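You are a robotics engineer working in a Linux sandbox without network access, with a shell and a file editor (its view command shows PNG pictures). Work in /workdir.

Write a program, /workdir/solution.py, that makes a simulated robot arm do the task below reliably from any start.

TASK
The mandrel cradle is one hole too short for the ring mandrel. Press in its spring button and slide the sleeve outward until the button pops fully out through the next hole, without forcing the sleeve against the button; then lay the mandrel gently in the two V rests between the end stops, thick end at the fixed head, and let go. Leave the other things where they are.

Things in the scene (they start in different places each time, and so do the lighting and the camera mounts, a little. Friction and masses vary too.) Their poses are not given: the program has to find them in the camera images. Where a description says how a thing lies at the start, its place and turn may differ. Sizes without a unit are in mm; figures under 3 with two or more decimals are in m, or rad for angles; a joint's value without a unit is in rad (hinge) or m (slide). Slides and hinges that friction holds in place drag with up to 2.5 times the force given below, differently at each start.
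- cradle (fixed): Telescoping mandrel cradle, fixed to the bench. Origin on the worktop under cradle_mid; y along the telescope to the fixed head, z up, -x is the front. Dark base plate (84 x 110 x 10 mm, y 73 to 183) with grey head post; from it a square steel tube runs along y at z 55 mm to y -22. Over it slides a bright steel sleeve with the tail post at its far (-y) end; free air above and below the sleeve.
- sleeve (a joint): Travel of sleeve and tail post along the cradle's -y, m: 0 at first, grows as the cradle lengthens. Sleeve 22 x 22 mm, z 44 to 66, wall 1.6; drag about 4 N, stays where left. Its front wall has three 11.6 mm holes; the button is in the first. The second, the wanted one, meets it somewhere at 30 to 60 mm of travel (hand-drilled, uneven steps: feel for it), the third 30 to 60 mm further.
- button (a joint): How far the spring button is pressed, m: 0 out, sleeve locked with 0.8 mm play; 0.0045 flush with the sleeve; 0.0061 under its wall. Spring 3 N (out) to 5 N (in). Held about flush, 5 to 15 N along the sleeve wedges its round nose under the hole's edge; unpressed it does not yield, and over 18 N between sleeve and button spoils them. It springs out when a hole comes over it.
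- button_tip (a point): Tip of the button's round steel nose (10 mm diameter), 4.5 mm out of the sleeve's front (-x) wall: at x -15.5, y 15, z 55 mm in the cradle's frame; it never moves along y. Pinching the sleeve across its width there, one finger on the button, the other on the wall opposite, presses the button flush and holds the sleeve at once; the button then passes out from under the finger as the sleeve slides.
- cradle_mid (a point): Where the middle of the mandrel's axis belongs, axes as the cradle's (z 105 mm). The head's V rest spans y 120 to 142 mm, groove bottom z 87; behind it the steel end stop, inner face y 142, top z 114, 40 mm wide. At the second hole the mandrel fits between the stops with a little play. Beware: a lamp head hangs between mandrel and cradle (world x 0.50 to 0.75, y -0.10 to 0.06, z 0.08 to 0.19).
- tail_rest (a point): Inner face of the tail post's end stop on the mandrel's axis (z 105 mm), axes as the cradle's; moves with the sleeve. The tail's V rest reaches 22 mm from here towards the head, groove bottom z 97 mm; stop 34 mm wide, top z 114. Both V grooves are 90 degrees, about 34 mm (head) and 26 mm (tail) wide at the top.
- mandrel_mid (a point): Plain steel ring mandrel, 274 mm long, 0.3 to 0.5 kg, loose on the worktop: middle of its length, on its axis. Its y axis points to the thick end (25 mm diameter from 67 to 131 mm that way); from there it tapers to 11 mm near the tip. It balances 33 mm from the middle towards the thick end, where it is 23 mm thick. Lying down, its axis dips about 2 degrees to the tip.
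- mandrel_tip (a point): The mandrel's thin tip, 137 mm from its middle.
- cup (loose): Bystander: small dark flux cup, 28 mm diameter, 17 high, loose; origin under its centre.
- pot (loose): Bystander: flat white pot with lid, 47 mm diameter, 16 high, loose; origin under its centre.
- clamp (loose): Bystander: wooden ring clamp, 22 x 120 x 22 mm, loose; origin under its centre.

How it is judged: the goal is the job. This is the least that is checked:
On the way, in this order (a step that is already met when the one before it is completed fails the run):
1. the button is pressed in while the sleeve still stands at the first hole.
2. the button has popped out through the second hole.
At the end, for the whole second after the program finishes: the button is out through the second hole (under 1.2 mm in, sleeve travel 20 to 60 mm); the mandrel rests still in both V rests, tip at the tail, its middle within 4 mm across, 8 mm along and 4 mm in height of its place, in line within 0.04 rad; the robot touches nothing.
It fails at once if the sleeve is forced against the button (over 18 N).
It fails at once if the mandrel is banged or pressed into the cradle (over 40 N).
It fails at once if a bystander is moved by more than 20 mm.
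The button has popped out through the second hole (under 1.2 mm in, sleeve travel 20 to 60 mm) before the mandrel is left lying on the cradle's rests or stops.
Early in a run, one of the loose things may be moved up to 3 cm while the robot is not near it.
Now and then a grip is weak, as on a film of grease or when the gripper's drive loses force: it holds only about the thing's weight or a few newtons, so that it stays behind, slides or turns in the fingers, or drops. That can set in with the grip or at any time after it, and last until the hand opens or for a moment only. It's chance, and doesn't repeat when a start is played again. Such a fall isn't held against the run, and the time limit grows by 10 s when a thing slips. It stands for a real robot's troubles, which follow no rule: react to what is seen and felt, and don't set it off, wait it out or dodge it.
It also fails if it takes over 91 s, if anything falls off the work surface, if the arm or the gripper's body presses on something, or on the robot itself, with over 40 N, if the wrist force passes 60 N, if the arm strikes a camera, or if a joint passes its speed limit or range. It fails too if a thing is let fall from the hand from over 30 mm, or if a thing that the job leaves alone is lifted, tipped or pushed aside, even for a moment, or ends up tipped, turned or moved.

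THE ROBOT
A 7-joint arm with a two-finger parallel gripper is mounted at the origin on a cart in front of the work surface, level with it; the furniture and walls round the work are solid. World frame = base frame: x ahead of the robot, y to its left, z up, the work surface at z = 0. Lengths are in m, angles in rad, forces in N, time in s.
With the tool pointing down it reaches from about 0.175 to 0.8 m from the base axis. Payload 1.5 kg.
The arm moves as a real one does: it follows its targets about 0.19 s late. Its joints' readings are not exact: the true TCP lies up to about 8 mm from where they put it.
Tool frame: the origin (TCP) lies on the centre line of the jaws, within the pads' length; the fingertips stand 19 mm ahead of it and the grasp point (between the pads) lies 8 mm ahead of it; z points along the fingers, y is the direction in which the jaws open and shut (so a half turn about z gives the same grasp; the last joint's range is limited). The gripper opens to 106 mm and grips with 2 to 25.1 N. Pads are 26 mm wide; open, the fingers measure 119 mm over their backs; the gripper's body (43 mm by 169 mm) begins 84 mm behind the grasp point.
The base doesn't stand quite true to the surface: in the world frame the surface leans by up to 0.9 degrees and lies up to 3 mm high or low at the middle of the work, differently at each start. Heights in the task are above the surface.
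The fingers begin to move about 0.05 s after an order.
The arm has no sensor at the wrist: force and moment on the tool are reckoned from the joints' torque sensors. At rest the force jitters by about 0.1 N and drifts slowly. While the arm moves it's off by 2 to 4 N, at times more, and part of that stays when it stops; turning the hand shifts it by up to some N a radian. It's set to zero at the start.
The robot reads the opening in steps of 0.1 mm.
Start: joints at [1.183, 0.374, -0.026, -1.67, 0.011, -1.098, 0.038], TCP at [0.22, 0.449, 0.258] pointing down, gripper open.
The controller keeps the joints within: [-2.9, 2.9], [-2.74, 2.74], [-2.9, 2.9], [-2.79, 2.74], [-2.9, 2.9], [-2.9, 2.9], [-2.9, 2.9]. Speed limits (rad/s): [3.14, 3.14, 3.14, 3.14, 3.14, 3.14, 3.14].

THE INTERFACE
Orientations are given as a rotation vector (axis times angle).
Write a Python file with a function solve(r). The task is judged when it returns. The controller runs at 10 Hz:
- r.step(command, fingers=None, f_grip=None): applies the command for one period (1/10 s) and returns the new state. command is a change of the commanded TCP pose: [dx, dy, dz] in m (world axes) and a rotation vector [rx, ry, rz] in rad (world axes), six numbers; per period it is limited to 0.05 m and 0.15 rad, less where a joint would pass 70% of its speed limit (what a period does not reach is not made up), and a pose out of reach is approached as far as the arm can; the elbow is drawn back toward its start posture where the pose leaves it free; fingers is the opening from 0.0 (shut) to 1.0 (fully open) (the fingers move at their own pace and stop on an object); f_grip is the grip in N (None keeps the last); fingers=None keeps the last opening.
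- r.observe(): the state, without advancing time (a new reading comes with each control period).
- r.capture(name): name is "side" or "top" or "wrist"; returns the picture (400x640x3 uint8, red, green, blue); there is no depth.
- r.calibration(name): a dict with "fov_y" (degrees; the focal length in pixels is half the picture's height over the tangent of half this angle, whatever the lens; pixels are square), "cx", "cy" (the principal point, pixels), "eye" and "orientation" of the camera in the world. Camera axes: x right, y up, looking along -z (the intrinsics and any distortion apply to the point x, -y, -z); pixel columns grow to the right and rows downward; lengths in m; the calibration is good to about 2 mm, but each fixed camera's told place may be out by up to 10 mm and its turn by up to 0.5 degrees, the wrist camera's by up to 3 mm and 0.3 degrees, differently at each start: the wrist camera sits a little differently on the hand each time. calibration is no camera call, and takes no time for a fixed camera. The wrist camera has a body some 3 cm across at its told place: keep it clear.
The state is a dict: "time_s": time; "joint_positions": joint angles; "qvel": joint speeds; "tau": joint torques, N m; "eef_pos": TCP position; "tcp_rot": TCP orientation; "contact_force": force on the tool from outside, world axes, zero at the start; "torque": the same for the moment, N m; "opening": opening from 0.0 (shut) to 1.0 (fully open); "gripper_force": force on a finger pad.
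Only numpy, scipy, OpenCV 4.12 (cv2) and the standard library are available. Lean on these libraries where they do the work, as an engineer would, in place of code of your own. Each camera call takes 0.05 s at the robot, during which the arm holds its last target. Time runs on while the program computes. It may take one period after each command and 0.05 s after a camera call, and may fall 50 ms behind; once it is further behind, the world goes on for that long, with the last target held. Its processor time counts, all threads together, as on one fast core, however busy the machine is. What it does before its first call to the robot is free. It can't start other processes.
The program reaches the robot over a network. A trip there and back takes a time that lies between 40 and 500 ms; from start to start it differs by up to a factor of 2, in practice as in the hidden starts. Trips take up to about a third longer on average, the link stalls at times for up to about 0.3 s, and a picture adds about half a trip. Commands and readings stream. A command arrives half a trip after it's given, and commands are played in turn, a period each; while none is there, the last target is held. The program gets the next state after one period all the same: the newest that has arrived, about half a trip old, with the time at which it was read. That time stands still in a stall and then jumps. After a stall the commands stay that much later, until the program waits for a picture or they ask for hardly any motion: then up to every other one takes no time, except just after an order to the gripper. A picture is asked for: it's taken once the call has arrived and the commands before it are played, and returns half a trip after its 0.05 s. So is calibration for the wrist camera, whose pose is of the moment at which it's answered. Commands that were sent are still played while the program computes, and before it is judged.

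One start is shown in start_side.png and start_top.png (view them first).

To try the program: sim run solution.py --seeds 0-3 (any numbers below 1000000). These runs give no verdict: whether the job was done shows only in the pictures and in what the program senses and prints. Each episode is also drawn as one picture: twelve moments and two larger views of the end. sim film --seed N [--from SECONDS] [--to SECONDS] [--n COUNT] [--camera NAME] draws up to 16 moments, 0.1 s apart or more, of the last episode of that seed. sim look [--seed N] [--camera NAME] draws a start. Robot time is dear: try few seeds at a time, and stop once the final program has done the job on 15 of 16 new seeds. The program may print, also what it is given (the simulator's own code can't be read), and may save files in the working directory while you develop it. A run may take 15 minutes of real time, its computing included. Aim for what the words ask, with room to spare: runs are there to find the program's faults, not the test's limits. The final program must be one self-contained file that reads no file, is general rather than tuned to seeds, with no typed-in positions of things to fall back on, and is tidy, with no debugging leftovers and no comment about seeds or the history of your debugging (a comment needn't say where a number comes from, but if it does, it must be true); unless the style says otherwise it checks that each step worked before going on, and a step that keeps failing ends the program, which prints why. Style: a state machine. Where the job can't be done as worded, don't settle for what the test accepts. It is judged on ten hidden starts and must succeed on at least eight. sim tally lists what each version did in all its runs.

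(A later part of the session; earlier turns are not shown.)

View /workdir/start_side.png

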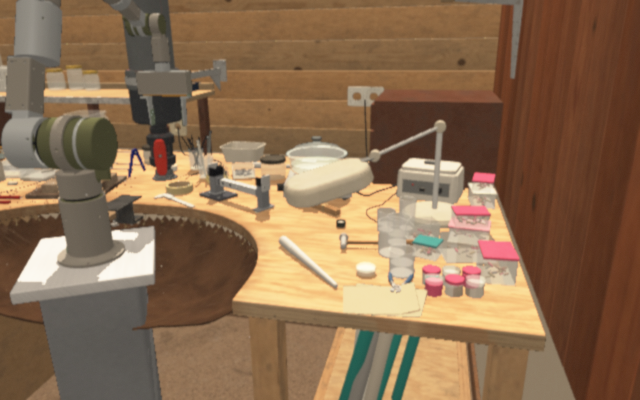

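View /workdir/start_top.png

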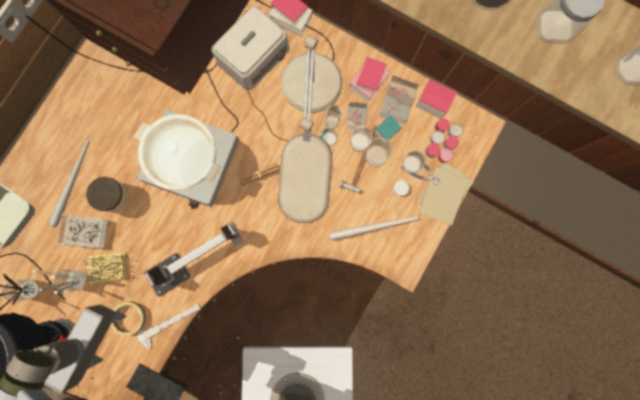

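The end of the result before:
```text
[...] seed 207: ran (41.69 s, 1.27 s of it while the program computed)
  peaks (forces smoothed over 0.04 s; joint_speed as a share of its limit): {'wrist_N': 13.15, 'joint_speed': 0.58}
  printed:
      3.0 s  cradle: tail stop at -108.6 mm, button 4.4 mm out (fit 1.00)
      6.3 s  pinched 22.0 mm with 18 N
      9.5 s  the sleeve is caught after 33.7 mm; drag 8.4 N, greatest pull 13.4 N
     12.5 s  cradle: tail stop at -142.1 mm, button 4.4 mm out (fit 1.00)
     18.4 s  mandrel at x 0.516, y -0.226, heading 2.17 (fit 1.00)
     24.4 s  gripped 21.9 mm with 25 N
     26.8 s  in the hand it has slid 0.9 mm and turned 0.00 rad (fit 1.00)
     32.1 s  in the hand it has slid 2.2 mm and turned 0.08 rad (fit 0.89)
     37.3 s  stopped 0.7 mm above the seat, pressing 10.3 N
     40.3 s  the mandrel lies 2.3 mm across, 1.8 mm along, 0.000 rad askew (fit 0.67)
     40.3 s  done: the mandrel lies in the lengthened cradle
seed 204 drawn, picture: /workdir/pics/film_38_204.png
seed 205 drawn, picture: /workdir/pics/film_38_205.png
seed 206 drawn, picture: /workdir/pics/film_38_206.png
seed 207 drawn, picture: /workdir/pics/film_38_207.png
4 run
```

```bash
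cd /workdir; cat > ends.py <<'E'
import sys,glob,os,cv2,numpy as np
rows=[]
for s in sys.argv[1:]:
    im=cv2.imread(max(glob.glob(f'pics/film_*_{s}.png'),key=os.path.getmtime))
    w=im[675:,230:390]; a=cv2.resize(im[80:200,90:260],(320,225)); b=cv2.resize(im[530:650,990:1160],(320,225))
    r=np.hstack([w,np.vstack([a,b])]); cv2.putText(r,s,(5,20),0,.7,(255,255,255),2); rows.append(r)
while len(rows)%4: rows.append(rows[0]*0)
cv2.imwrite('m.png',np.vstack([np.hstack(rows[i:i+4]) for i in range(0,len(rows),4)]))
E
python3 ends.py 200 201 202 203 204 205 206 207; sim film --seed 202 --from 23 --to 30 --n 12 --camera wrist; sim film --seed 201 --from 21 --to 38 --n 12 --camera wrist; python3 -c "
import cv2,glob,numpy as np
cv2.imwrite('m2.png',np.vstack([cv2.imread(glob.glob(f'pics/part_*_{s}.png')[0]) for s in (202,201)]))"
```

View /workdir/m.png

View /workdir/m2.png

```text
picture: /workdir/pics/part_4_202.png
picture: /workdir/pics/part_5_201.png
```

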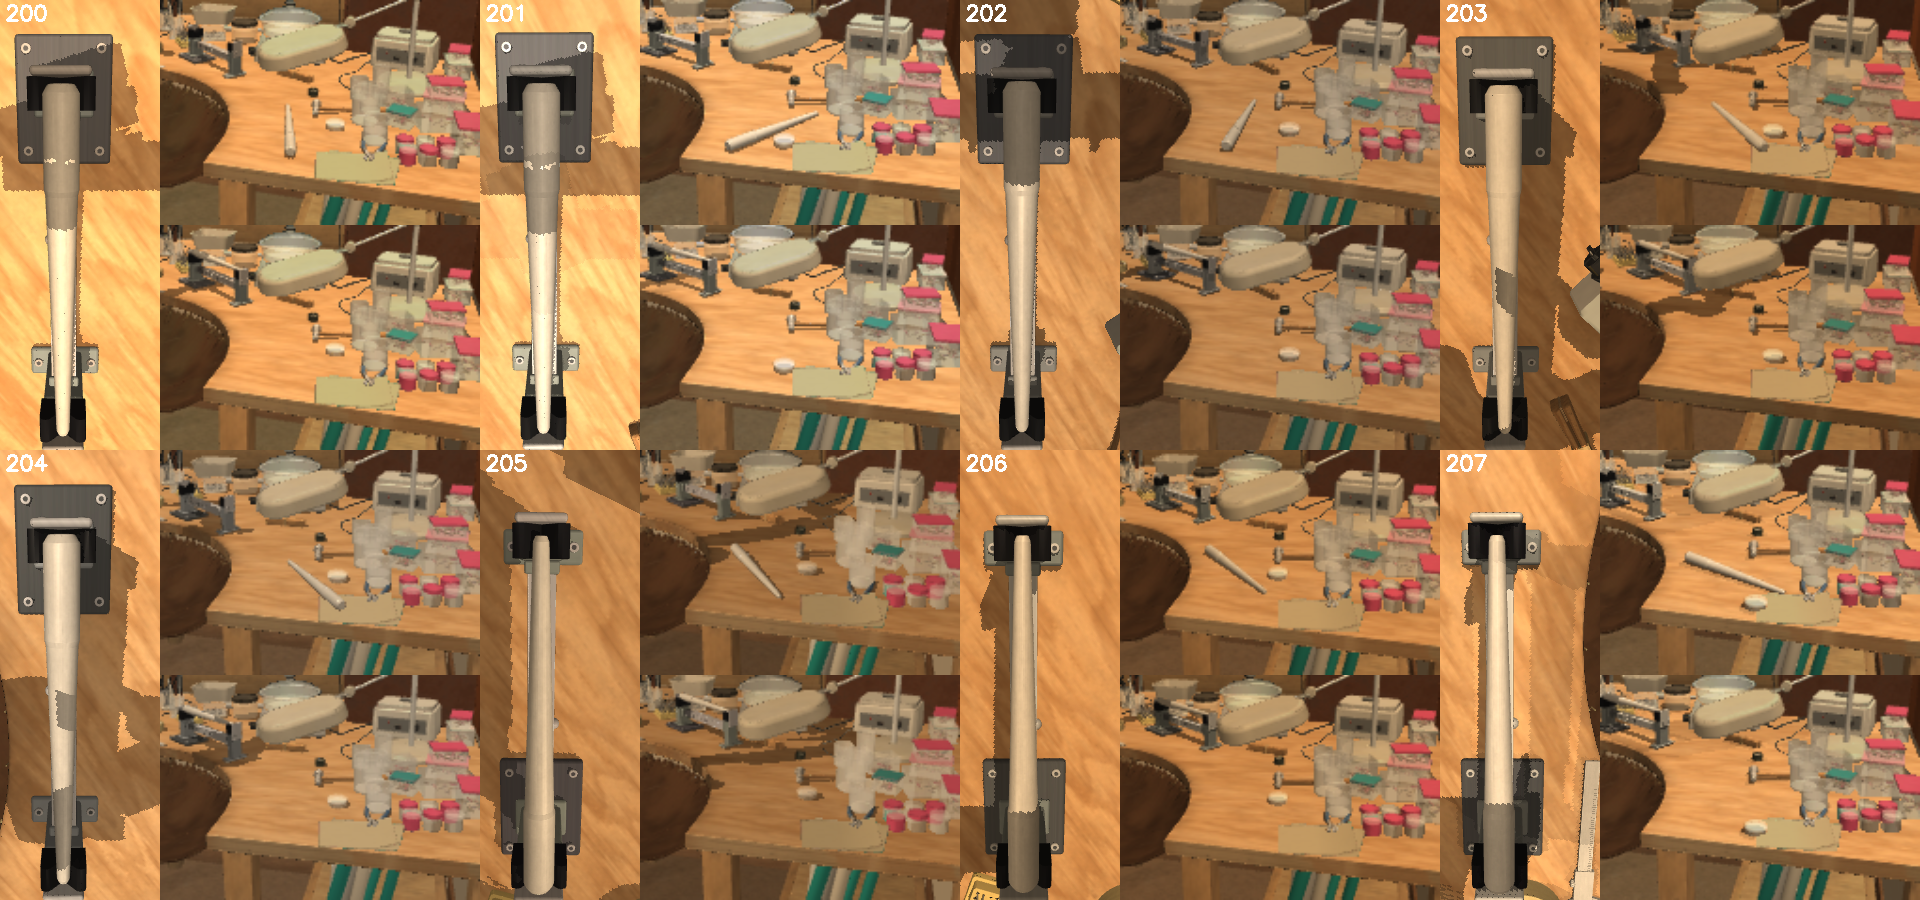

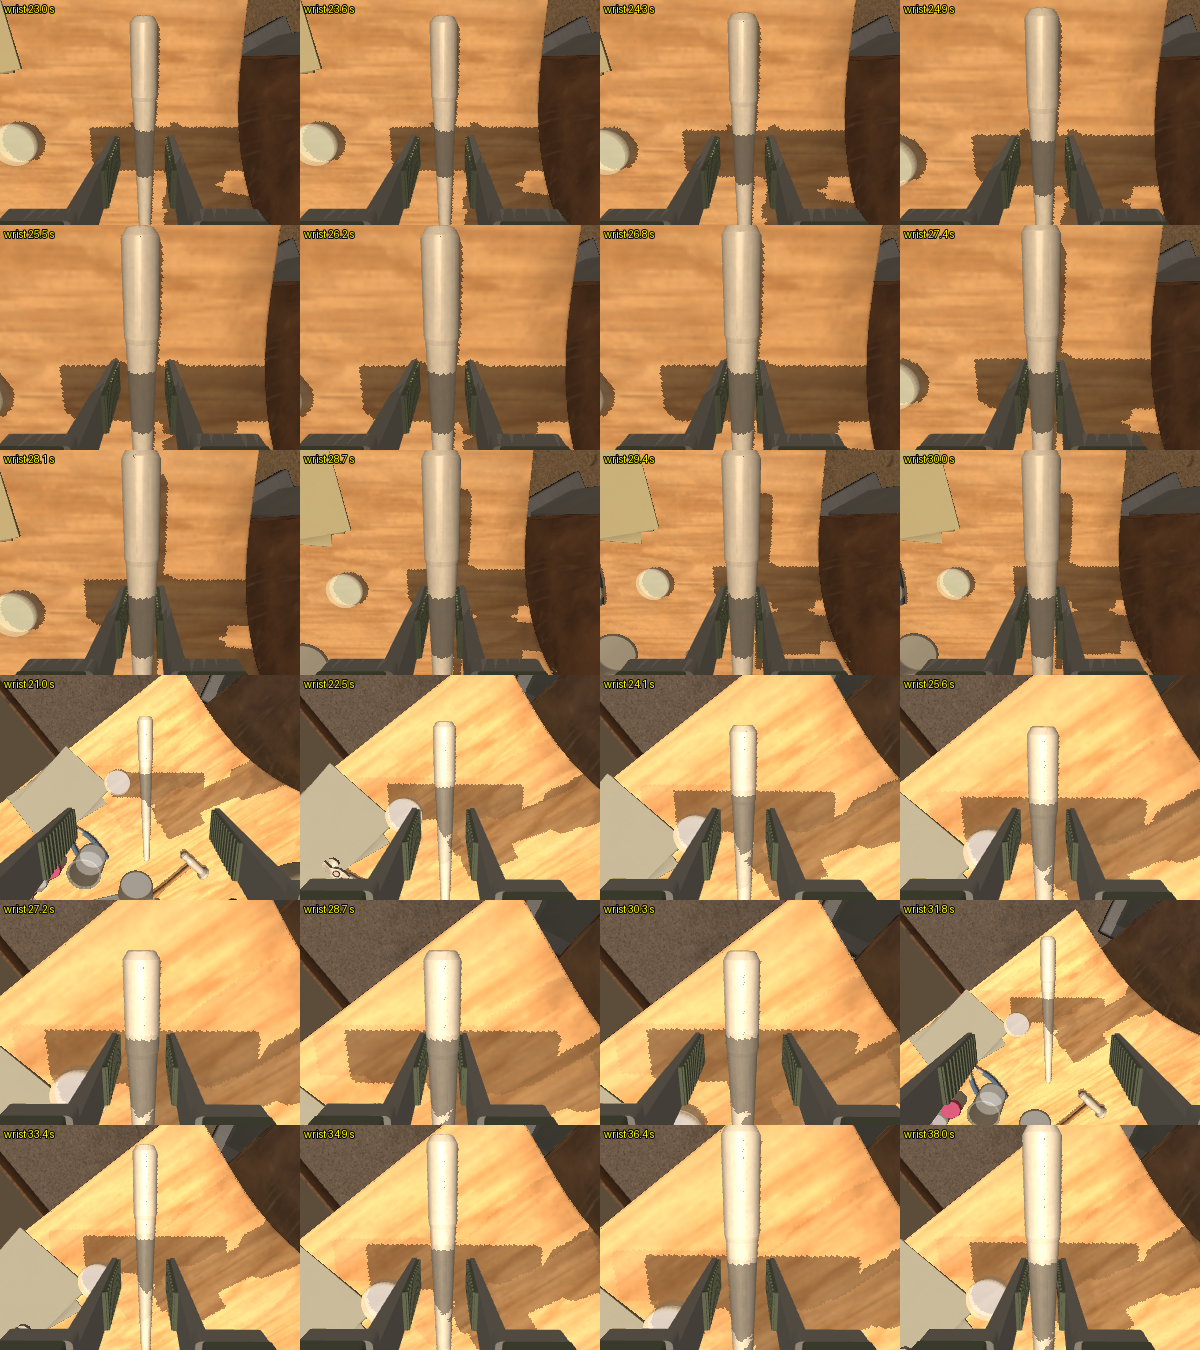

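```bash
cd /workdir && md5sum solution.py && sim run solution.py --seeds 208-211 2>&1 | tail -120
```

```text
ef294f39e1ee41587981bbcd822488fa  solution.py
seed 208: ran (43.34 s, 1.27 s of it while the program computed)
  peaks (forces smoothed over 0.04 s; joint_speed as a share of its limit): {'wrist_N': 13.69, 'joint_speed': 0.56}
  printed:
      3.5 s  cradle: tail stop at -108.2 mm, button 4.1 mm out (fit 1.00)
      6.5 s  pinched 21.9 mm with 18 N
      9.6 s  the sleeve is caught after 33.7 mm; drag 6.1 N, greatest pull 11.2 N
     12.6 s  cradle: tail stop at -142.6 mm, button 4.4 mm out (fit 1.00)
     19.0 s  mandrel at x 0.506, y -0.179, heading 1.52 (fit 1.00)
     24.8 s  gripped 21.8 mm with 25 N
     28.2 s  in the hand it has slid 0.3 mm and turned 0.00 rad (fit 1.00)
     34.1 s  in the hand it has slid 0.7 mm and turned 0.03 rad (fit 0.89)
     38.8 s  stopped 1.4 mm above the seat, pressing 11.0 N
     42.0 s  the mandrel lies 0.9 mm across, -0.5 mm along, 0.000 rad askew (fit 0.67)
     42.0 s  done: the mandrel lies in the lengthened cradle
seed 209: ran (46.55 s, 1.37 s of it while the program computed)
  peaks (forces smoothed over 0.04 s; joint_speed as a share of its limit): {'wrist_N': 11.26, 'joint_speed': 0.49}
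  printed:
      3.3 s  cradle: tail stop at -107.1 mm, button 4.4 mm out (fit 1.00)
      6.0 s  pinched 22.0 mm with 18 N
      9.6 s  the sleeve is caught after 34.4 mm; drag 5.1 N, greatest pull 11.7 N
     12.6 s  cradle: tail stop at -141.6 mm, button 4.4 mm out (fit 1.00)
     19.0 s  mandrel at x 0.520, y -0.291, heading -1.31 (fit 1.00)
     25.4 s  gripped 21.6 mm with 25 N
     28.0 s  in the hand it has slid 1.6 mm and turned 0.02 rad (fit 1.00)
     36.8 s  in the hand it has slid 1.4 mm and turned 0.03 rad (fit 0.95)
     42.1 s  stopped 0.5 mm above the seat, pressing 10.4 N
     45.2 s  the mandrel lies 0.7 mm across, 2.8 mm along, -0.000 rad askew (fit 0.64)
     45.2 s  done: the mandrel lies in the lengthened cradle
seed 210: ran (42.03 s, 1.27 s of it while the program computed)
  peaks (forces smoothed over 0.04 s; joint_speed as a share of its limit): {'wrist_N': 13.87, 'joint_speed': 0.6}
  printed:
      3.0 s  cradle: tail stop at -107.7 mm, button 4.2 mm out (fit 1.00)
      6.1 s  pinched 22.0 mm with 18 N
      9.2 s  the sleeve is caught after 34.5 mm; drag 5.5 N, greatest pull 11.8 N
     12.1 s  cradle: tail stop at -142.5 mm, button 4.3 mm out (fit 1.00)
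     18.1 s  mandrel at x 0.449, y -0.262, heading 2.09 (fit 1.00)
     24.5 s  gripped 21.9 mm with 25 N
     27.0 s  in the hand it has slid 0.4 mm and turned 0.00 rad (fit 1.00)
     32.4 s  in the hand it has slid 0.1 mm and turned 0.02 rad (fit 0.97)
     37.6 s  stopped 0.4 mm above the seat, pressing 11.6 N
     40.7 s  the mandrel lies 1.6 mm across, 1.2 mm along, 0.000 rad askew (fit 0.67)
     40.7 s  done: the mandrel lies in the lengthened cradle
seed 211: ran (66.96 s, 2.65 s of it while the program computed)
  peaks (forces smoothed over 0.04 s; joint_speed as a share of its limit): {'wrist_N': 14.11, 'joint_speed': 0.57}
  printed:
      3.1 s  cradle: tail stop at -107.5 mm, button 4.4 mm out (fit 1.00)
      6.2 s  pinched 21.9 mm with 18 N
      9.7 s  the sleeve is caught after 34.2 mm; drag 7.9 N, greatest pull 13.2 N
     12.7 s  cradle: tail stop at -141.4 mm, button 4.1 mm out (fit 1.00)
     19.4 s  mandrel at x 0.511, y -0.104, heading 0.85 (fit 1.00)
     25.8 s  gripped 0.4 mm with 5 N
     28.8 s  mandrel at x 0.512, y -0.100, heading 0.85 (fit 1.00)
     33.5 s  gripped 0.4 mm with 8 N
     36.5 s  mandrel at x 0.512, y -0.100, heading 0.85 (fit 1.00)
     41.3 s  gripped 0.4 mm with 12 N
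     44.2 s  mandrel at x 0.512, y -0.100, heading 0.85 (fit 1.00)
     49.0 s  gripped 0.4 mm with 12 N
     52.0 s  mandrel at x 0.512, y -0.100, heading 0.84 (fit 1.00)
     56.8 s  gripped 0.4 mm with 11 N
     59.7 s  mandrel at x 0.512, y -0.100, heading 0.84 (fit 1.00)
     64.6 s  gripped 0.4 mm with 14 N
     65.5 s  giving up: the step 'inspect_mandrel' keeps failing
seed 208 drawn, picture: /workdir/pics/film_42_208.png
seed 209 drawn, picture: /workdir/pics/film_42_209.png
seed 210 drawn, picture: /workdir/pics/film_42_210.png
seed 211 drawn, picture: /workdir/pics/film_42_211.png
4 run
```

View /workdir/pics/film_42_211.png

```bash
cd /workdir && cat solution.py
```

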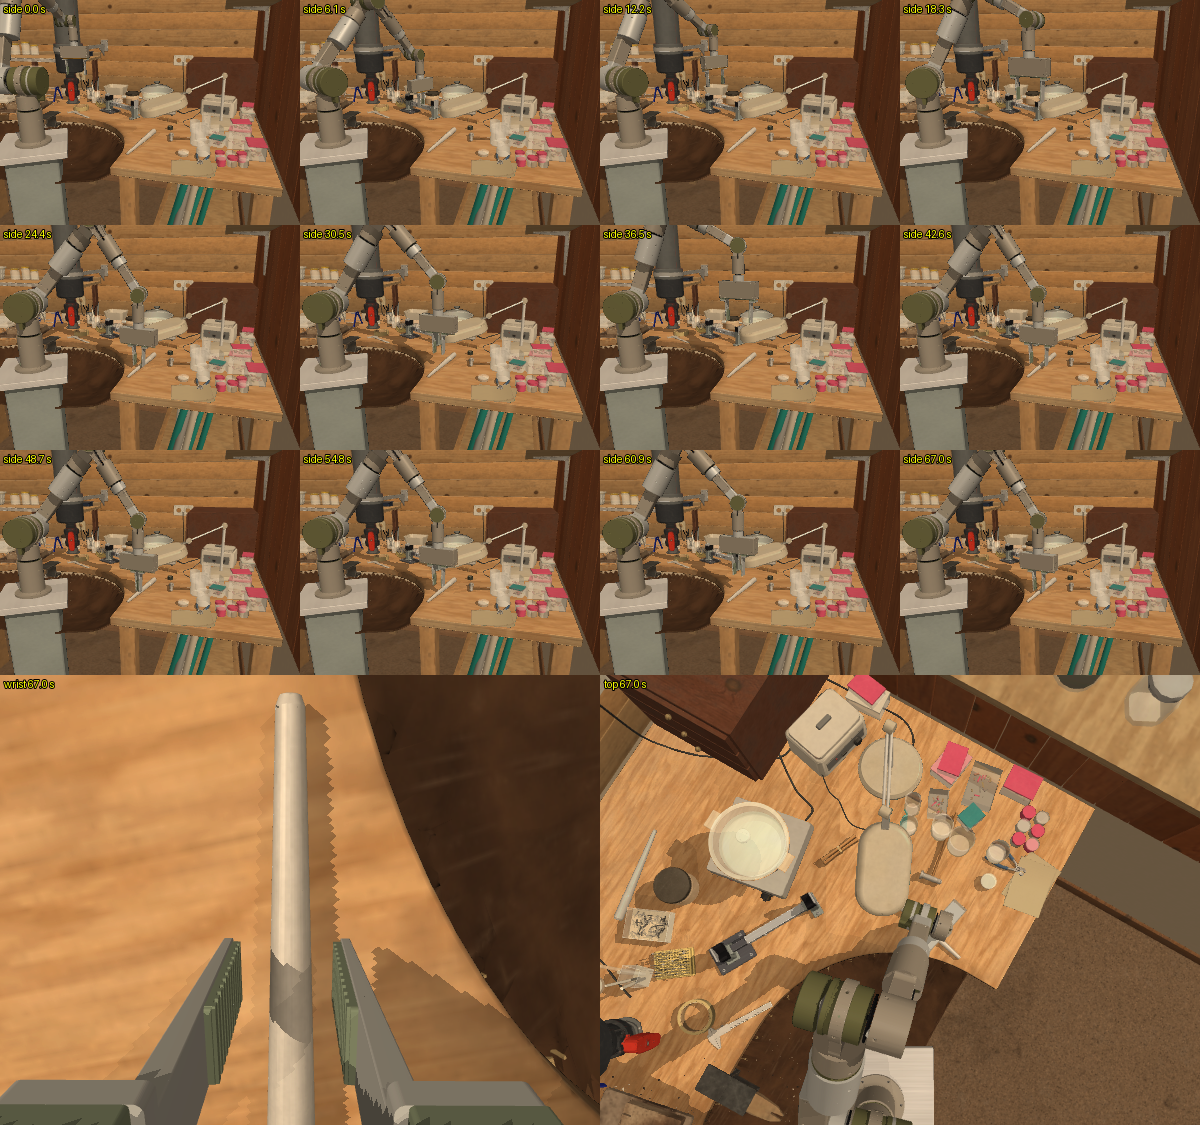

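```text
"""Lengthen the mandrel cradle by one hole, then lay the ring mandrel in it.

The top camera finds things roughly; the wrist camera fits their outlines.  Job is the state
machine: each state acts, checks what came of it and names the next state.

Units are m, rad, N and s.  The pose of a thing is [x, y, z, heading, rise]: its origin and the
bearing and elevation of its y axis.  The mandrel's origin is its balance point.  The pose of
the tool has the same form, with the bearing and elevation of the tool's x axis (camera side).
"""
from collections import Counter, namedtuple
from itertools import product

import cv2
import numpy as np
from scipy.ndimage import map_coordinates
from scipy.optimize import least_squares
from scipy.spatial.transform import Rotation

MM = 1e-3
PERIOD = 0.1
CELL = 4 * MM                   # of the maps made from the top camera's pictures
UP = np.array([0.0, 0.0, 1.0])

# Robot
FULL_OPENING = 106 * MM
FINGERTIP = 19 * MM             # ahead of the TCP
REACH = (0.35, 0.76)            # from the bench's front edge to as far as the hand can work
MAX_BEARING = 0.85              # further left, things hang over the bench
WRIST_RANGE = 2.55              # largest turn of the tool from the arm's own bearing
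ARM_STIFFNESS = 950.0           # N/m, level: the target's lead on the hand sets its pull
TRAVEL_HEIGHT = 0.235           # TCP height at which the fingertips pass over the lamp

# Cradle, in its own frame
BUTTON_Y, BUTTON_Z = 15 * MM, 55 * MM
SLEEVE_WIDTH = 22 * MM
SEAT_Z = 105 * MM               # the mandrel's axis in the V rests
TAIL_SET = -142 * MM            # tail stop with the button in the second hole
OVERVIEW = np.array([-17, 44, 200]) * MM    # TCP place from which all of the cradle is seen

# Mandrel: stations from its middle towards the thick end, and the radii of its outline
BALANCE = 33 * MM
STATIONS = np.array([-137, -131, 62, 66, 130.5, 137]) * MM - BALANCE
RADII = np.array([3.0, 5.4, 11.2, 12.5, 12.5, 8.0]) * MM
LYING_Z, LYING_RISE = 11 * MM, 0.033
# Lying with one end on a stop: mm along and above the seat, and the rise
PERCHES = [(8, 6, 0.04), (11, 12, 0.075), (17, 13, 0.08), (-10, 5, -0.05), (-17, 6, -0.055)]

# Handling
PINCH_OPENING, PINCH_GRIP = 44 * MM, 18.0
WEDGE_PULL, SLIDE_PULL = 20.0, 15.0     # greatest pulls as read; the sleeve's drag takes 4 to 10 N of them
PICK_OPENING, PICK_GRIP = 36 * MM, 25.0
WEAK_GRIP = 8.0
PICK_Z = 10.5 * MM              # TCP above the mandrel's axis
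SEAT_TRIM = 1.3 * MM            # the mandrel tends to land this much nearer the head than aimed
LOWEST_HOLD = -15.5 * MM        # an axis further below the TCP is about to leave the fingertips
HOVER = 35 * MM                 # height of the carried mandrel above its seat


class Failed(Exception):
    """The job cannot go on."""


class Dropped(Exception):
    """The mandrel has left the fingers."""


class Weakened(Exception):
    """The grip on the mandrel has lost its force."""


# ---------------------------------------------------------------- geometry

def wrap(angle):
    return (angle + np.pi) % (2 * np.pi) - np.pi


def axes(pose):
    """Rotation matrix of a thing (or of an array of things)."""
    pose = np.asarray(pose)
    angles = np.stack([pose[..., 3] - np.pi / 2, pose[..., 4]], axis=-1)
    return Rotation.from_euler("ZX", angles).as_matrix()


def to_world(pose, points):
    return np.asarray(points) @ axes(pose).T + pose[:3]


def to_local(pose, points):
    return (np.asarray(points) - pose[:3]) @ axes(pose)


def pose_along(origin, direction):
    return np.r_[origin, np.arctan2(direction[1], direction[0]), np.arcsin(direction[2])]


def tool_turn(pose):
    return Rotation.from_euler("ZYX", [pose[3], -pose[4], np.pi])


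def tool_pose(point, heading, rise=0.0):
    """Tool pose whose heading is counted so that the last joint stays within its range."""
    bearing = np.arctan2(point[1], point[0])
    return np.r_[point, bearing + wrap(heading - bearing), rise]


def raised(pose, dz):
    return pose + np.r_[0, 0, dz, 0, 0]


def at_height(pose, z):
    return raised(pose, z - pose[2])


def variations(pose, *steps):
    """The pose plus every combination of the steps given for its five components."""
    return pose + np.stack(np.meshgrid(*steps), axis=-1).reshape(-1, 5)


def span(half, step):
    count = round(half / step)
    return step * np.arange(-count, count + 1)


# ---------------------------------------------------------------- vision

class View:
    """A picture and its camera.  Its channels are logarithmic, so that 'steel' (grey things
    against the yellow wood) and 'green' (the finger pads) do not show shadows."""

    def __init__(self, image, lens, eye, turn):
        self.eye, self.turn = eye, turn
        self.focal = image.shape[0] / 2 / np.tan(np.radians(lens["fov_y"]) / 2)
        self.centre = np.array([lens["cx"], lens["cy"]])
        red, green, blue = cv2.split(np.log(image.astype(np.float32) + 4))
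        self.channels = {"steel": blue - (red + green) / 2, "green": green - red,
                         "light": (red + green + blue) / 3}

    def project(self, points):
        seen = (points - self.eye) @ self.turn
        return self.centre + self.focal * seen[..., :2] * [1, -1] / np.maximum(-seen[..., 2:], MM)

    def sample(self, pixels, channel="steel"):
        """Values at the pixels; NaN where nothing is seen."""
        return map_coordinates(self.channels[channel], [pixels[..., 1], pixels[..., 0]],
                               order=1, cval=np.nan)

    def hide(self, corners):
        """Blank the part of the picture that a convex body covers."""
        hull = cv2.convexHull(np.round(self.project(corners)).astype(np.int32))
        for channel in self.channels.values():
            cv2.fillConvexPoly(channel, hull, np.nan)


# An outline is an array [3, n, 3]: points, the directions along it and the directions out of it.

def edge(start, end, outward, count):
    """Straight piece of an outline, given in mm."""
    points = np.linspace(start, end, count) * MM
    along = (points[-1] - points[0]) / np.linalg.norm(points[-1] - points[0])
    return np.stack(np.broadcast_arrays(points, along, np.asarray(outward, float)))


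def placed(outline, pose):
    outline = outline @ axes(pose).T
    outline[0] += pose[:3]
    return outline


def plate_outline():
    """The base plate, whose bevelled rim shows a little inside its full size."""
    pieces = [edge((-34, 182.3, 9), (34, 182.3, 9), (0, 1, 0), 14)]
    for s in (-1, 1):
        pieces += [edge((41.2 * s, 80, 9), (41.2 * s, 176, 9), (s, 0, 0), 14),
                   edge((24 * s, 73.7, 9), (37 * s, 73.7, 9), (0, -1, 0), 7)]
    return np.concatenate(pieces, axis=1)


def foot_outline():
    """Foot of the tail post as seen from the head's side; y counts from the tail stop."""
    pieces = []
    for s in (-1, 1):
        pieces += [edge((34.4 * s, 2, 9), (34.4 * s, 19, 9), (s, 0, 0), 6),
                   edge((22 * s, 24, 1), (31 * s, 24, 1), (0, 1, 0), 4),
                   edge((26 * s, -2, 9), (31 * s, -2, 9), (0, -1, 0), 3)]
    return np.concatenate(pieces, axis=1)


def sleeve_outline(eye_x=0.0):
    """The sleeve's two sides, but for the stretch round the button."""
    pieces = []
    for s in (-1, 1):
        z = 44 if s * eye_x > SLEEVE_WIDTH / 2 else 66
        pieces += [edge((11 * s, -30, z), (11 * s, 4, z), (s, 0, 0), 8),
                   edge((11 * s, 28, z), (11 * s, 66, z), (s, 0, 0), 8)]
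    return np.concatenate(pieces, axis=1)


PLATE, FOOT = plate_outline(), foot_outline()


def cradle_outline(x, view):
    """x: the pose, the y of the tail stop, and how far a lean sets the feet aside of the sleeve."""
    pose, tail, lean = x[:5], x[5], x[6]
    plate, foot = PLATE.copy(), FOOT.copy()
    plate[0] += [lean, 0, 0]
    foot[0] += [lean, tail, 0]
    sleeve = sleeve_outline(to_local(pose, view.eye)[0])
    return placed(np.concatenate([plate, sleeve, foot], axis=1), pose)


def rod_outline(eye=UP, count=45):
    """The mandrel's outline in its own frame, as seen from the eye."""
    axis = np.array([0.0, 1.0, 0.0])
    height = np.hypot(eye[0], eye[2])
    facing = np.array([eye[0], 0, eye[2]]) / height
    across = np.cross(axis, facing)
    y = np.linspace(STATIONS[1], STATIONS[-2] - 2 * MM, count)
    pieces = []
    for s in (-1, 1):
        points = np.outer(y, axis) + np.outer(s * np.interp(y, STATIONS, RADII), across)
        pieces.append(np.stack(np.broadcast_arrays(points, axis, s * across)))
    for s, end in ((-1, 0), (1, -1)):
        aside = np.linspace(-0.75, 0.75, 9)[:, None] * RADII[end]
        depth = np.sqrt(np.maximum(RADII ** 2 - aside ** 2, 0))
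        rim_y, rim_z = np.tile(STATIONS, 2), np.c_[depth, -depth]
        k = np.argmax(s * (rim_y - eye[1]) / (height - rim_z), axis=1)
        points = np.outer(rim_y[k], axis) + np.outer(rim_z[np.arange(len(k)), k], facing) + aside * across
        pieces.append(np.stack(np.broadcast_arrays(points, across, s * axis)))
    return np.concatenate(pieces, axis=1)


def mandrel_outline(pose, view):
    return placed(rod_outline(to_local(pose, view.eye)), pose)


def disc_outline(radius):
    angle = np.linspace(0, 2 * np.pi, 24, endpoint=False)
    outward = np.c_[np.cos(angle), np.sin(angle), 0 * angle]
    return np.stack([radius * outward, np.cross(UP, outward), outward])


def pads_outline(shift, _view):
    """The green pads of the fully open fingers, in the tool frame."""
    pieces = []
    for s in (-1, 1):
        face, back = 53 * s, 56.2 * s
        pieces += [edge((-10, face, 17.8), (10, face, 17.8), (0, 0, 1), 12),
                   edge((-10, back, -31.2), (10, back, -31.2), (0, 0, -1), 12),
                   edge((12.2, back, -27), (12.2, back, 15), (1, 0, 0), 12),
                   edge((-12.2, face, -27), (-12.2, face, 15), (-1, 0, 0), 12)]
    outline = np.concatenate(pieces, axis=1)
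    outline[0] += shift
    return outline


def scan(view, outline, poses, gap, channel="steel", shading=0.0):
    """The pose at which the outline best parts object from background, and its score (0 to 1)."""
    points = np.stack([outline[0] - gap * outline[2], outline[0] + gap * outline[2]])
    world = points.reshape(-1, 3) @ axes(poses).transpose(0, 2, 1) + poses[:, None, :3]
    pixels = view.project(world).reshape(len(poses), 2, -1, 2)
    step = -np.diff(view.sample(pixels, channel), axis=1)[:, 0]
    if shading:
        step += shading * np.abs(np.diff(view.sample(pixels, "light"), axis=1)[:, 0])
    seen = np.maximum(np.isfinite(step).sum(axis=1), 0.6 * step.shape[1])
    score = np.nansum(np.tanh(step / 0.2), axis=1) / seen
    return poses[np.argmax(score)], score.max()


def find_edges(view, outline, reach, channel="steel", shading=0.0, least=0.06):
    """Search across the outline for the object's rim: rim pixels, normals, seen, found."""
    pixels, ahead, outside = view.project(outline[0] + MM * outline * [[[0]], [[1]], [[1]]])
    along = (ahead - pixels) / np.linalg.norm(ahead - pixels, axis=1, keepdims=True)
    normal = along[:, ::-1] * [1, -1]
    normal *= np.sign(np.sum(normal * (outside - pixels), axis=1, keepdims=True))
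    offsets = span(reach + 1.5, 0.5)
    grid = (pixels[:, None, None] + offsets[:, None, None] * normal[:, None, None]
            + span(1, 1)[:, None] * along[:, None, None])

    def falls(name):
        profile = view.sample(grid, name).mean(axis=2)
        return profile[:, :-4] - profile[:, 4:]

    fall = falls(channel)
    if channel == "steel":      # paper is as grey as steel, but greener or else darker
        fall += np.maximum(-falls("green"), 0) + shading * np.abs(falls("light"))
        faint = np.nan_to_num(fall).max(axis=1) < least
        fall[faint] = 0.5 * falls("light")[faint]
    seen = np.isfinite(fall[:, fall.shape[1] // 2])
    fall = np.nan_to_num(fall)
    rows, best = np.arange(len(fall)), np.argmax(fall[:, 1:-1], axis=1) + 1
    before, peak, after = (fall[rows, best + k] for k in (-1, 0, 1))
    vertex = np.clip((after - before) / np.maximum(4 * peak - 2 * before - 2 * after, 1e-6), -1, 1)
    rim = pixels + (offsets[best + 2] + 0.5 * vertex)[:, None] * normal
    return rim, normal, seen, seen & (peak > least)


def fit(model, start, spread, view, reaches=(7, 4, 2.5), **edge_options):
    """Fit the outline model(x, view) to the view, with x known to lie within about spread of
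    start.  Returns x and the share of the visible outline that lies on an edge."""
    x, spread = np.array(start, float), np.asarray(spread, float)
    for reach in reaches:
        rim, normal, seen, found = find_edges(view, model(x, view), reach, **edge_options)

        def misses(x):
            return np.sum((view.project(model(x, view)[0]) - rim) * normal, axis=1)[found]

        def residuals(x):       # only the edges can be outliers, so only they get Cauchy's loss
            scaled = misses(x) / (reach / 4)
            return np.r_[reach / 4 * np.sign(scaled) * np.sqrt(np.log1p(scaled ** 2)), 0.5 * (x - start) / spread]

        x = least_squares(residuals, x, x_scale=spread, max_nfev=8).x
    return x, np.sum(np.abs(misses(x)) < 1.2) / max(seen.sum(), 30)


def ground_grid(z):
    xs, ys = np.arange(0, 1.0, CELL), np.arange(-0.9, 0.9, CELL)
    return np.stack(np.meshgrid(xs, ys, [z], indexing="ij"), axis=-1)[:, :, 0]


def plan_view(view, z):
    """Map of how much greyer than the wood things are, as if all lay at height z."""
    plan = view.sample(view.project(ground_grid(z)))
    return np.nan_to_num(plan - np.nanpercentile(plan, 25)).clip(-0.05, 0.4).astype(np.float32)


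def spot(plan, shape, max_bearing):
    """Likeliest pose in the map of a grey shape, within reach and not further left than the
    bearing, and its contrast.  shape(x, y) tells which points of its frame belong to it."""
    ground = ground_grid(0.0)
    x, y = np.meshgrid(span(0.2, CELL / 2), span(0.2, CELL / 2), indexing="ij")
    best, headings = np.zeros_like(plan), np.zeros_like(plan)
    for heading in np.radians(np.arange(0, 360, 4)):
        c, s = np.cos(heading), np.sin(heading)
        inside = cv2.blur(shape(x * s - y * c, x * c + y * s).astype(np.float32), (2, 2))[::2, ::2]
        border = cv2.dilate(inside, np.ones((7, 7))) - inside
        score = cv2.filter2D(plan, -1, inside / inside.sum() - border / border.sum())
        headings[score > best] = heading
        best = np.maximum(best, score)
    radius, bearing = np.hypot(ground[..., 0], ground[..., 1]), np.arctan2(ground[..., 1], ground[..., 0])
    best[(radius < REACH[0]) | (radius > REACH[1]) | (bearing > max_bearing)] = 0
    k = np.unravel_index(np.argmax(best), best.shape)
    return np.r_[ground[k], wrap(headings[k]), 0], best[k]


def cradle_shape(x, y):
    x, y = np.abs(x) / MM, y / MM
    return ((x < 42) & (abs(y - 128) < 55) | (x < 13) & (abs(y) < 80)
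            | (x < 30) & (abs(y + 90) < 18))


def mandrel_shape(x, y):
    return np.abs(x) < np.interp(y, STATIONS, RADII, left=0, right=0)
< truncated lines 353-843 >
...The sleeve

    def survey(self):
        if self.cradle is None:
            self.arm.calibrate_mount()
        else:
            self.arm.draw_back()
        self.first_view = self.arm.look_from_top()
        self.cradle, contrast = spot(plan_view(self.first_view, 35 * MM), cradle_shape, MAX_BEARING)
        if contrast < 0.1:
            raise Failed("the cradle is nowhere to be seen")
        return self.inspect_cradle

    def inspect_cradle(self):
        arm = self.arm
        arm.move(self.over_cradle(OVERVIEW))
        view = arm.look()
        cradle, tail, quality = locate_cradle(view, self.cradle)
        button = button_height(view, cradle)
        self.say(f"cradle: tail stop at {tail / MM:.1f} mm, button {button / MM:.1f} mm out (fit {quality:.2f})")
        if quality < 0.5:
            return self.survey
        self.cradle, self.tail = cradle, tail
        if quality < 0.85:
            return self.inspect_cradle
        if tail < TAIL_SET - 15 * MM:
            raise Failed("the sleeve has gone past the second hole")
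        if tail < TAIL_SET + 4 * MM and button > 3.3 * MM:
            return self.find_mandrel
        return self.pinch

    def pinch(self):
        """Pinch the sleeve at the button.  Once it has moved, take it further out, so that the
        finger is not over the button's place when the second hole comes there."""
        arm = self.arm
        to_go = self.tail - TAIL_SET
        y = BUTTON_Y - max(0.0, 27 * MM - to_go)
        grip = self.over_cradle([0, y, BUTTON_Z + FINGERTIP - 10 * MM])
        arm.fingers(PINCH_OPENING)
        arm.move(raised(grip, 35 * MM))
        arm.move(grip, speed=0.07)
        arm.settle()
        self.free_force = arm.force
        if arm.pose[2] < grip[2] + 4 * MM:
            arm.close(PINCH_GRIP)
            self.say(f"pinched {arm.gap / MM:.1f} mm with {arm.state['gripper_force']:.0f} N")
            if abs(arm.gap - SLEEVE_WIDTH) < 1.2 * MM:
                return self.slide
        else:
            self.say("the fingers did not get down round the sleeve")
        return self.leave_sleeve

    def slide(self):
        """Draw the sleeve out, with a bounded pull, until the button catches it."""
        arm = self.arm
        outward = -axes(self.cradle)[:, 1]
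        to_go = max(self.tail - TAIL_SET, 0.0)
        start = np.r_[arm.state["eef_pos"], arm.target[3:]]
        asked, lead, peak = 0.0, 15.0 / ARM_STIFFNESS, 0.0
        mark, moved_at, drags = 0.0, arm.time, []
        arrived, outcome = False, None
        while outcome is None:
            gone = (arm.state["eef_pos"] - start[:3]) @ outward
            pull = (self.free_force - arm.force) @ outward
            peak = max(peak, pull)
            if gone > mark + 0.4 * MM:
                mark, moved_at = gone, arm.time
                drags.append(pull)
            stuck_for = arm.time - moved_at
            drag = np.median(drags) if drags else 6.0
            limit = WEDGE_PULL if gone < 6 * MM else SLIDE_PULL
            if gone > to_go - 4 * MM and not arrived:
                arrived, lead = True, (drag + 3.0) / ARM_STIFFNESS
            if arrived and stuck_for > 0.4 and pull > min(drag + 1.5, SLIDE_PULL - 1):
                outcome = "the sleeve is caught"
            elif gone > to_go + 8 * MM or arm.gap > SLEEVE_WIDTH + 1.5 * MM:
                outcome = "the fingers have lost their hold"
            elif pull > WEDGE_PULL + 2 or stuck_for > 4.0:
                outcome = "the sleeve does not yield"
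            else:
                if stuck_for > 0.6 and pull < limit - 1 and asked - gone > lead - 0.5 * MM:
                    lead += 0.25 * MM
                speed = 16 * MM if asked < to_go + 4 * MM else 5 * MM
                asked = min(asked + speed * PERIOD, max(asked, gone + lead))
                arm.step(start + np.r_[asked * outward, 0, 0])
        self.say(f"{outcome} after {gone / MM:.1f} mm; drag {drag:.1f} N, greatest pull {peak:.1f} N")
        return self.leave_sleeve

    def leave_sleeve(self):
        arm = self.arm
        arm.let_go(PINCH_OPENING)
        arm.move(raised(arm.target, 70 * MM))
        arm.fingers(FULL_OPENING)
        return self.inspect_cradle

    # The mandrel

    def find_mandrel(self):
        """At first the mandrel is sought beyond the lamp; once it has been handled, it is
        whatever rod was not there in the first picture."""
        view = self.arm.look_from_top()
        self.hide_furniture(view)
        plan = plan_view(view, LYING_Z)
        if self.held is None:
            pose, contrast = spot(plan, mandrel_shape, np.arctan2(LAMP.pose[1] + LAMP.half[1], LAMP.pose[0]))
        else:
            pose, contrast = spot((plan - plan_view(self.first_view, LYING_Z)).clip(0), mandrel_shape, MAX_BEARING)
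        if contrast < 0.08:
            raise Failed("the mandrel is nowhere to be seen on the bench")
        self.mandrel = at_height(pose, LYING_Z)
        return self.inspect_mandrel

    def inspect_mandrel(self):
        """Look from the side that the grasp will be made from: near the lamp, the side away from it."""
        arm = self.arm
        grasp = find_grasp(self.mandrel, [0], [LAMP])
        if grasp is None:
            away = axes(self.mandrel)[:, 1] @ (self.mandrel - LAMP.pose)[:3] > 0
            grasp = tool_pose(self.mandrel[:3], self.mandrel[3] + (0 if away else np.pi))
        thick_ahead = np.cos(grasp[3] - self.mandrel[3]) > 0
        place = to_world(self.mandrel, [0, 0 if thick_ahead else -60 * MM, 0])
        arm.fingers(FULL_OPENING)
        arm.travel(np.r_[place[:2], TRAVEL_HEIGHT, grasp[3:]])
        view = arm.look()
        self.hide_furniture(view)
        mandrel, quality = locate_lying(view, self.mandrel)
        self.say(f"mandrel at x {mandrel[0]:.3f}, y {mandrel[1]:.3f}, heading {mandrel[3]:.2f} (fit {quality:.2f})")
        if quality < 0.6:
            return self.clear_view
        self.mandrel = mandrel
        self.nearby = bystanders(view, mandrel)
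        if mandrel[1] > LAMP.pose[1] + LAMP.half[1]:    # dropped by the cradle, with tall things behind it
            self.hide_furniture(self.first_view)
            self.nearby += large_things(plan_view(self.first_view, 60 * MM), height=0.16)
        return self.plan_grasp

    def clear_view(self):
        self.arm.draw_back()
        return self.find_mandrel

    def plan_grasp(self):
        balanced = np.array([0, -5, 5, -10, 10, -15]) * MM
        self.grasp, self.drag_by = self.plan(find_grasp, self.mandrel, balanced, lamps=[LAMP]), None
        if self.grasp is None:
            drag = self.plan(find_drag, self.mandrel)
            if drag is None:
                raise Failed("there is no room for the hand anywhere along the mandrel")
            self.grasp, self.drag_by = drag
        return self.take

    def take(self):
        """Come down over the mandrel, correct by a close look and grip it."""
        arm = self.arm
        arm.fingers(PICK_OPENING)
        close_by = raised(self.grasp, 55 * MM)
        if not self.plan(is_clear, [arm.target, close_by], HAND) or abs(arm.target[3] - close_by[3]) > 0.5:
            arm.move(at_height(self.grasp, TRAVEL_HEIGHT))
        arm.move(close_by)
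        if self.mandrel[2] < self.cradle[2] + 40 * MM:
            mandrel, quality = locate_close(arm.look(), self.mandrel)
            if quality < 0.55:
                return self.inspect_mandrel
            self.mandrel, self.grasp = mandrel, self.grasp + mandrel - self.mandrel
        free_force = arm.force[2]
        arm.move(raised(self.grasp, 25 * MM), speed=0.1)
        arm.move(self.grasp, speed=0.05)
        arm.settle()
        if arm.pose[2] > self.grasp[2] + 4 * MM:
            self.say("something is in the way of the hand")
            self.nearby.append(Obstacle(self.grasp, (30 * MM, 0), 10 * MM, -1, self.grasp[2]))
            arm.move(at_height(self.grasp, TRAVEL_HEIGHT))
            return self.plan_grasp
        if arm.force[2] > free_force + 4.0:     # the fingertips stand on the bench
            self.grasp = at_height(self.grasp, arm.pose[2] + 1 * MM)
            arm.move(self.grasp)
            arm.settle()
        if self.held is None:       # its first place must not count as background from now on
            self.first_view.hide(hull_points(Obstacle(self.mandrel, (0, 0.15), 50 * MM, 0, 25 * MM)))
        self.held = relative(self.mandrel, arm.pose)
        return self.grip

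    def grip(self):
        arm = self.arm
        arm.close(PICK_GRIP)
        self.say(f"gripped {arm.gap / MM:.1f} mm with {arm.state['gripper_force']:.0f} N")
        if not 10 * MM < arm.gap < 28 * MM:
            arm.let_go(PICK_OPENING)
            return self.inspect_mandrel
        if arm.state["gripper_force"] < WEAK_GRIP:
            arm.let_go(PICK_OPENING)
            arm.settle()
            return self.grip
        arm.holding = True
        if self.drag_by is not None:
            return self.drag
        self.held[0] = 0.0      # the jaws have centred it
        return self.lift

    def drag(self):
        """Draw the mandrel along the bench to where the hand has room."""
        arm = self.arm
        self.say("drawing the mandrel out to where it can be grasped")
        arm.move(self.grasp + self.drag_by, speed=0.08)
        arm.settle()
        arm.let_go(PICK_OPENING)
        self.mandrel = self.mandrel + self.drag_by
        return self.inspect_mandrel

    def lift(self):
        arm = self.arm
        columns = np.r_[HAND, mandrel_columns(self.held)]
        route = self.plan(find_lift, self.grasp, self.seat[2] + HOVER + PICK_Z, columns)
        if route is None:
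            raise Failed("the mandrel cannot be lifted clear")
        self.route = [self.grasp]
        arm.turn_back_before = LAMP.pose[1]     # past the lamp, the rests are the nearer safe place
        for pose in route:
            arm.move(pose, speed=0.12)
            self.route.append(pose)
        return self.carry if self.check_hold(max_turn=0.15) and self.held[2] > LOWEST_HOLD else self.put_back

    def check_hold(self, max_turn):
        """See how the mandrel sits in the fingers; False if it has shifted too far."""
        view = self.arm.look()
        tool = self.arm.pose
        mandrel, quality = locate_held(view, absolute(self.held, tool))
        held = relative(mandrel, tool)
        slid, turned = np.linalg.norm(held[:3] - self.held[:3]), abs(held[4] - self.held[4])
        self.say(f"in the hand it has slid {slid / MM:.1f} mm and turned {turned:.2f} rad (fit {quality:.2f})")
        if quality < 0.4:
            return False
        if slid > 3 * MM or turned > 0.18:      # less than this is within what a picture can tell
            self.held = held
        return turned < max_turn

    def carry(self):
        arm = self.arm
        goal = tool_for(self.held, raised(self.seat, HOVER))
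        levelled = relative(raised(self.seat, HOVER), goal * [1, 1, 1, 1, 0])
        start = np.r_[arm.target[:2], goal[2], arm.target[3], goal[4]]
        route = self.plan(find_carry, start, goal, levelled)
        if route is None:
            self.say("no clear way to the cradle")
            return self.put_back
        for pose in [start] + route:
            arm.move(pose, speed=0.2, turn_speed=1.2)
            self.route.append(pose)
        return self.lower if self.check_hold(max_turn=0.45) else self.put_back

    def put_back(self):
        """Lay the mandrel down where it was taken, to grasp it afresh."""
        arm = self.arm
        self.say("putting the mandrel back")
        arm.turn_back_before = -np.inf
        for pose in self.route[:0:-1]:
            arm.move(pose, speed=0.2, turn_speed=1.2)
        arm.move(raised(self.grasp, 12 * MM), speed=0.12)
        sunk = max(0.0, -self.held[2] - PICK_Z)
        arm.move(raised(self.grasp, sunk + 1 * MM), speed=0.03)
        arm.settle()
        arm.let_go(PICK_OPENING)
        return self.inspect_mandrel

    def lower(self):
        """Lower the mandrel until the rests take its weight."""
        arm = self.arm
        seated = tool_for(self.held, self.seat)
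        arm.move(raised(seated, 27 * MM), speed=0.05)
        arm.wait(0.2)
        height, forces = 27 * MM, []
        while height > -9 * MM:
            height -= np.clip(0.15 * (height - 2 * MM), 0.22 * MM, 1.5 * MM)
            arm.step(raised(seated, height))
            forces.append(arm.force[2])
            if len(forces) > 10 and forces[-1] - np.median(forces) > 3.5:
                break
        arm.settle()
        above = arm.pose[2] - seated[2]
        self.say(f"stopped {above / MM:.1f} mm above the seat, pressing {arm.force[2] - np.median(forces):.1f} N")
        if above < 6.5 * MM:
            return self.release
        self.say("the thick end has met the head stop")
        arm.move(raised(seated, HOVER), speed=0.06)
        self.held[:3] += 5 * MM * axes(self.held)[:, 1]
        return self.lower if self.check_hold(max_turn=0.45) else self.put_back

    def release(self):
        arm = self.arm
        arm.let_go(PINCH_OPENING)
        arm.move(raised(arm.target, 45 * MM), speed=0.12)
        return self.inspect_result

    def inspect_result(self):
        arm = self.arm
        arm.fingers(FULL_OPENING)
        thick_ahead = np.cos(arm.target[3] - self.cradle[3]) > 0
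        place = to_world(self.cradle, [0, 50 * MM if thick_ahead else -50 * MM, 0.26])
        arm.move(np.r_[place, arm.target[3], 0])
        view = arm.look()
        mandrel, quality = locate_seated(view, self.seat)
        across, along, _ = to_local(self.seat, mandrel[:3])
        askew = mandrel[3] - self.seat[3]
        self.say(f"the mandrel lies {across / MM:.1f} mm across, {along / MM:.1f} mm along, "
                 f"{askew:.3f} rad askew (fit {quality:.2f})")
        if quality > 0.35 and abs(across) < 5 * MM and abs(along - SEAT_TRIM) < 5.5 * MM and abs(askew) < 0.03:
            return None
        perched = [np.r_[to_world(self.seat, np.array([0, y, z]) * MM), self.seat[3], self.seat[4] + rise]
                   for y, z, rise in PERCHES]
        mandrel, quality = max((locate_seated(view, pose) for pose in perched), key=lambda result: result[1])
        if quality < 0.35:
            return self.clear_view
        self.say("the mandrel is perched on an end stop")
        self.mandrel, self.nearby = mandrel, []
        return self.plan_grasp

    def after_drop(self):
        arm = self.arm
        arm.fingers(PICK_OPENING)
        arm.move(at_height(arm.target, TRAVEL_HEIGHT))
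        if np.linalg.norm(arm.target[:2] - self.seat[:2]) < 0.04:
            return self.inspect_result
        if np.linalg.norm(arm.target[:2] - self.grasp[:2]) < 0.01:
            return self.inspect_mandrel
        return self.clear_view


def solve(r):
    job = Job(r)
    try:
        job.run()
        job.say("done: the mandrel lies in the lengthened cradle")
    except Failed as reason:
        job.say(f"giving up: {reason}")
```

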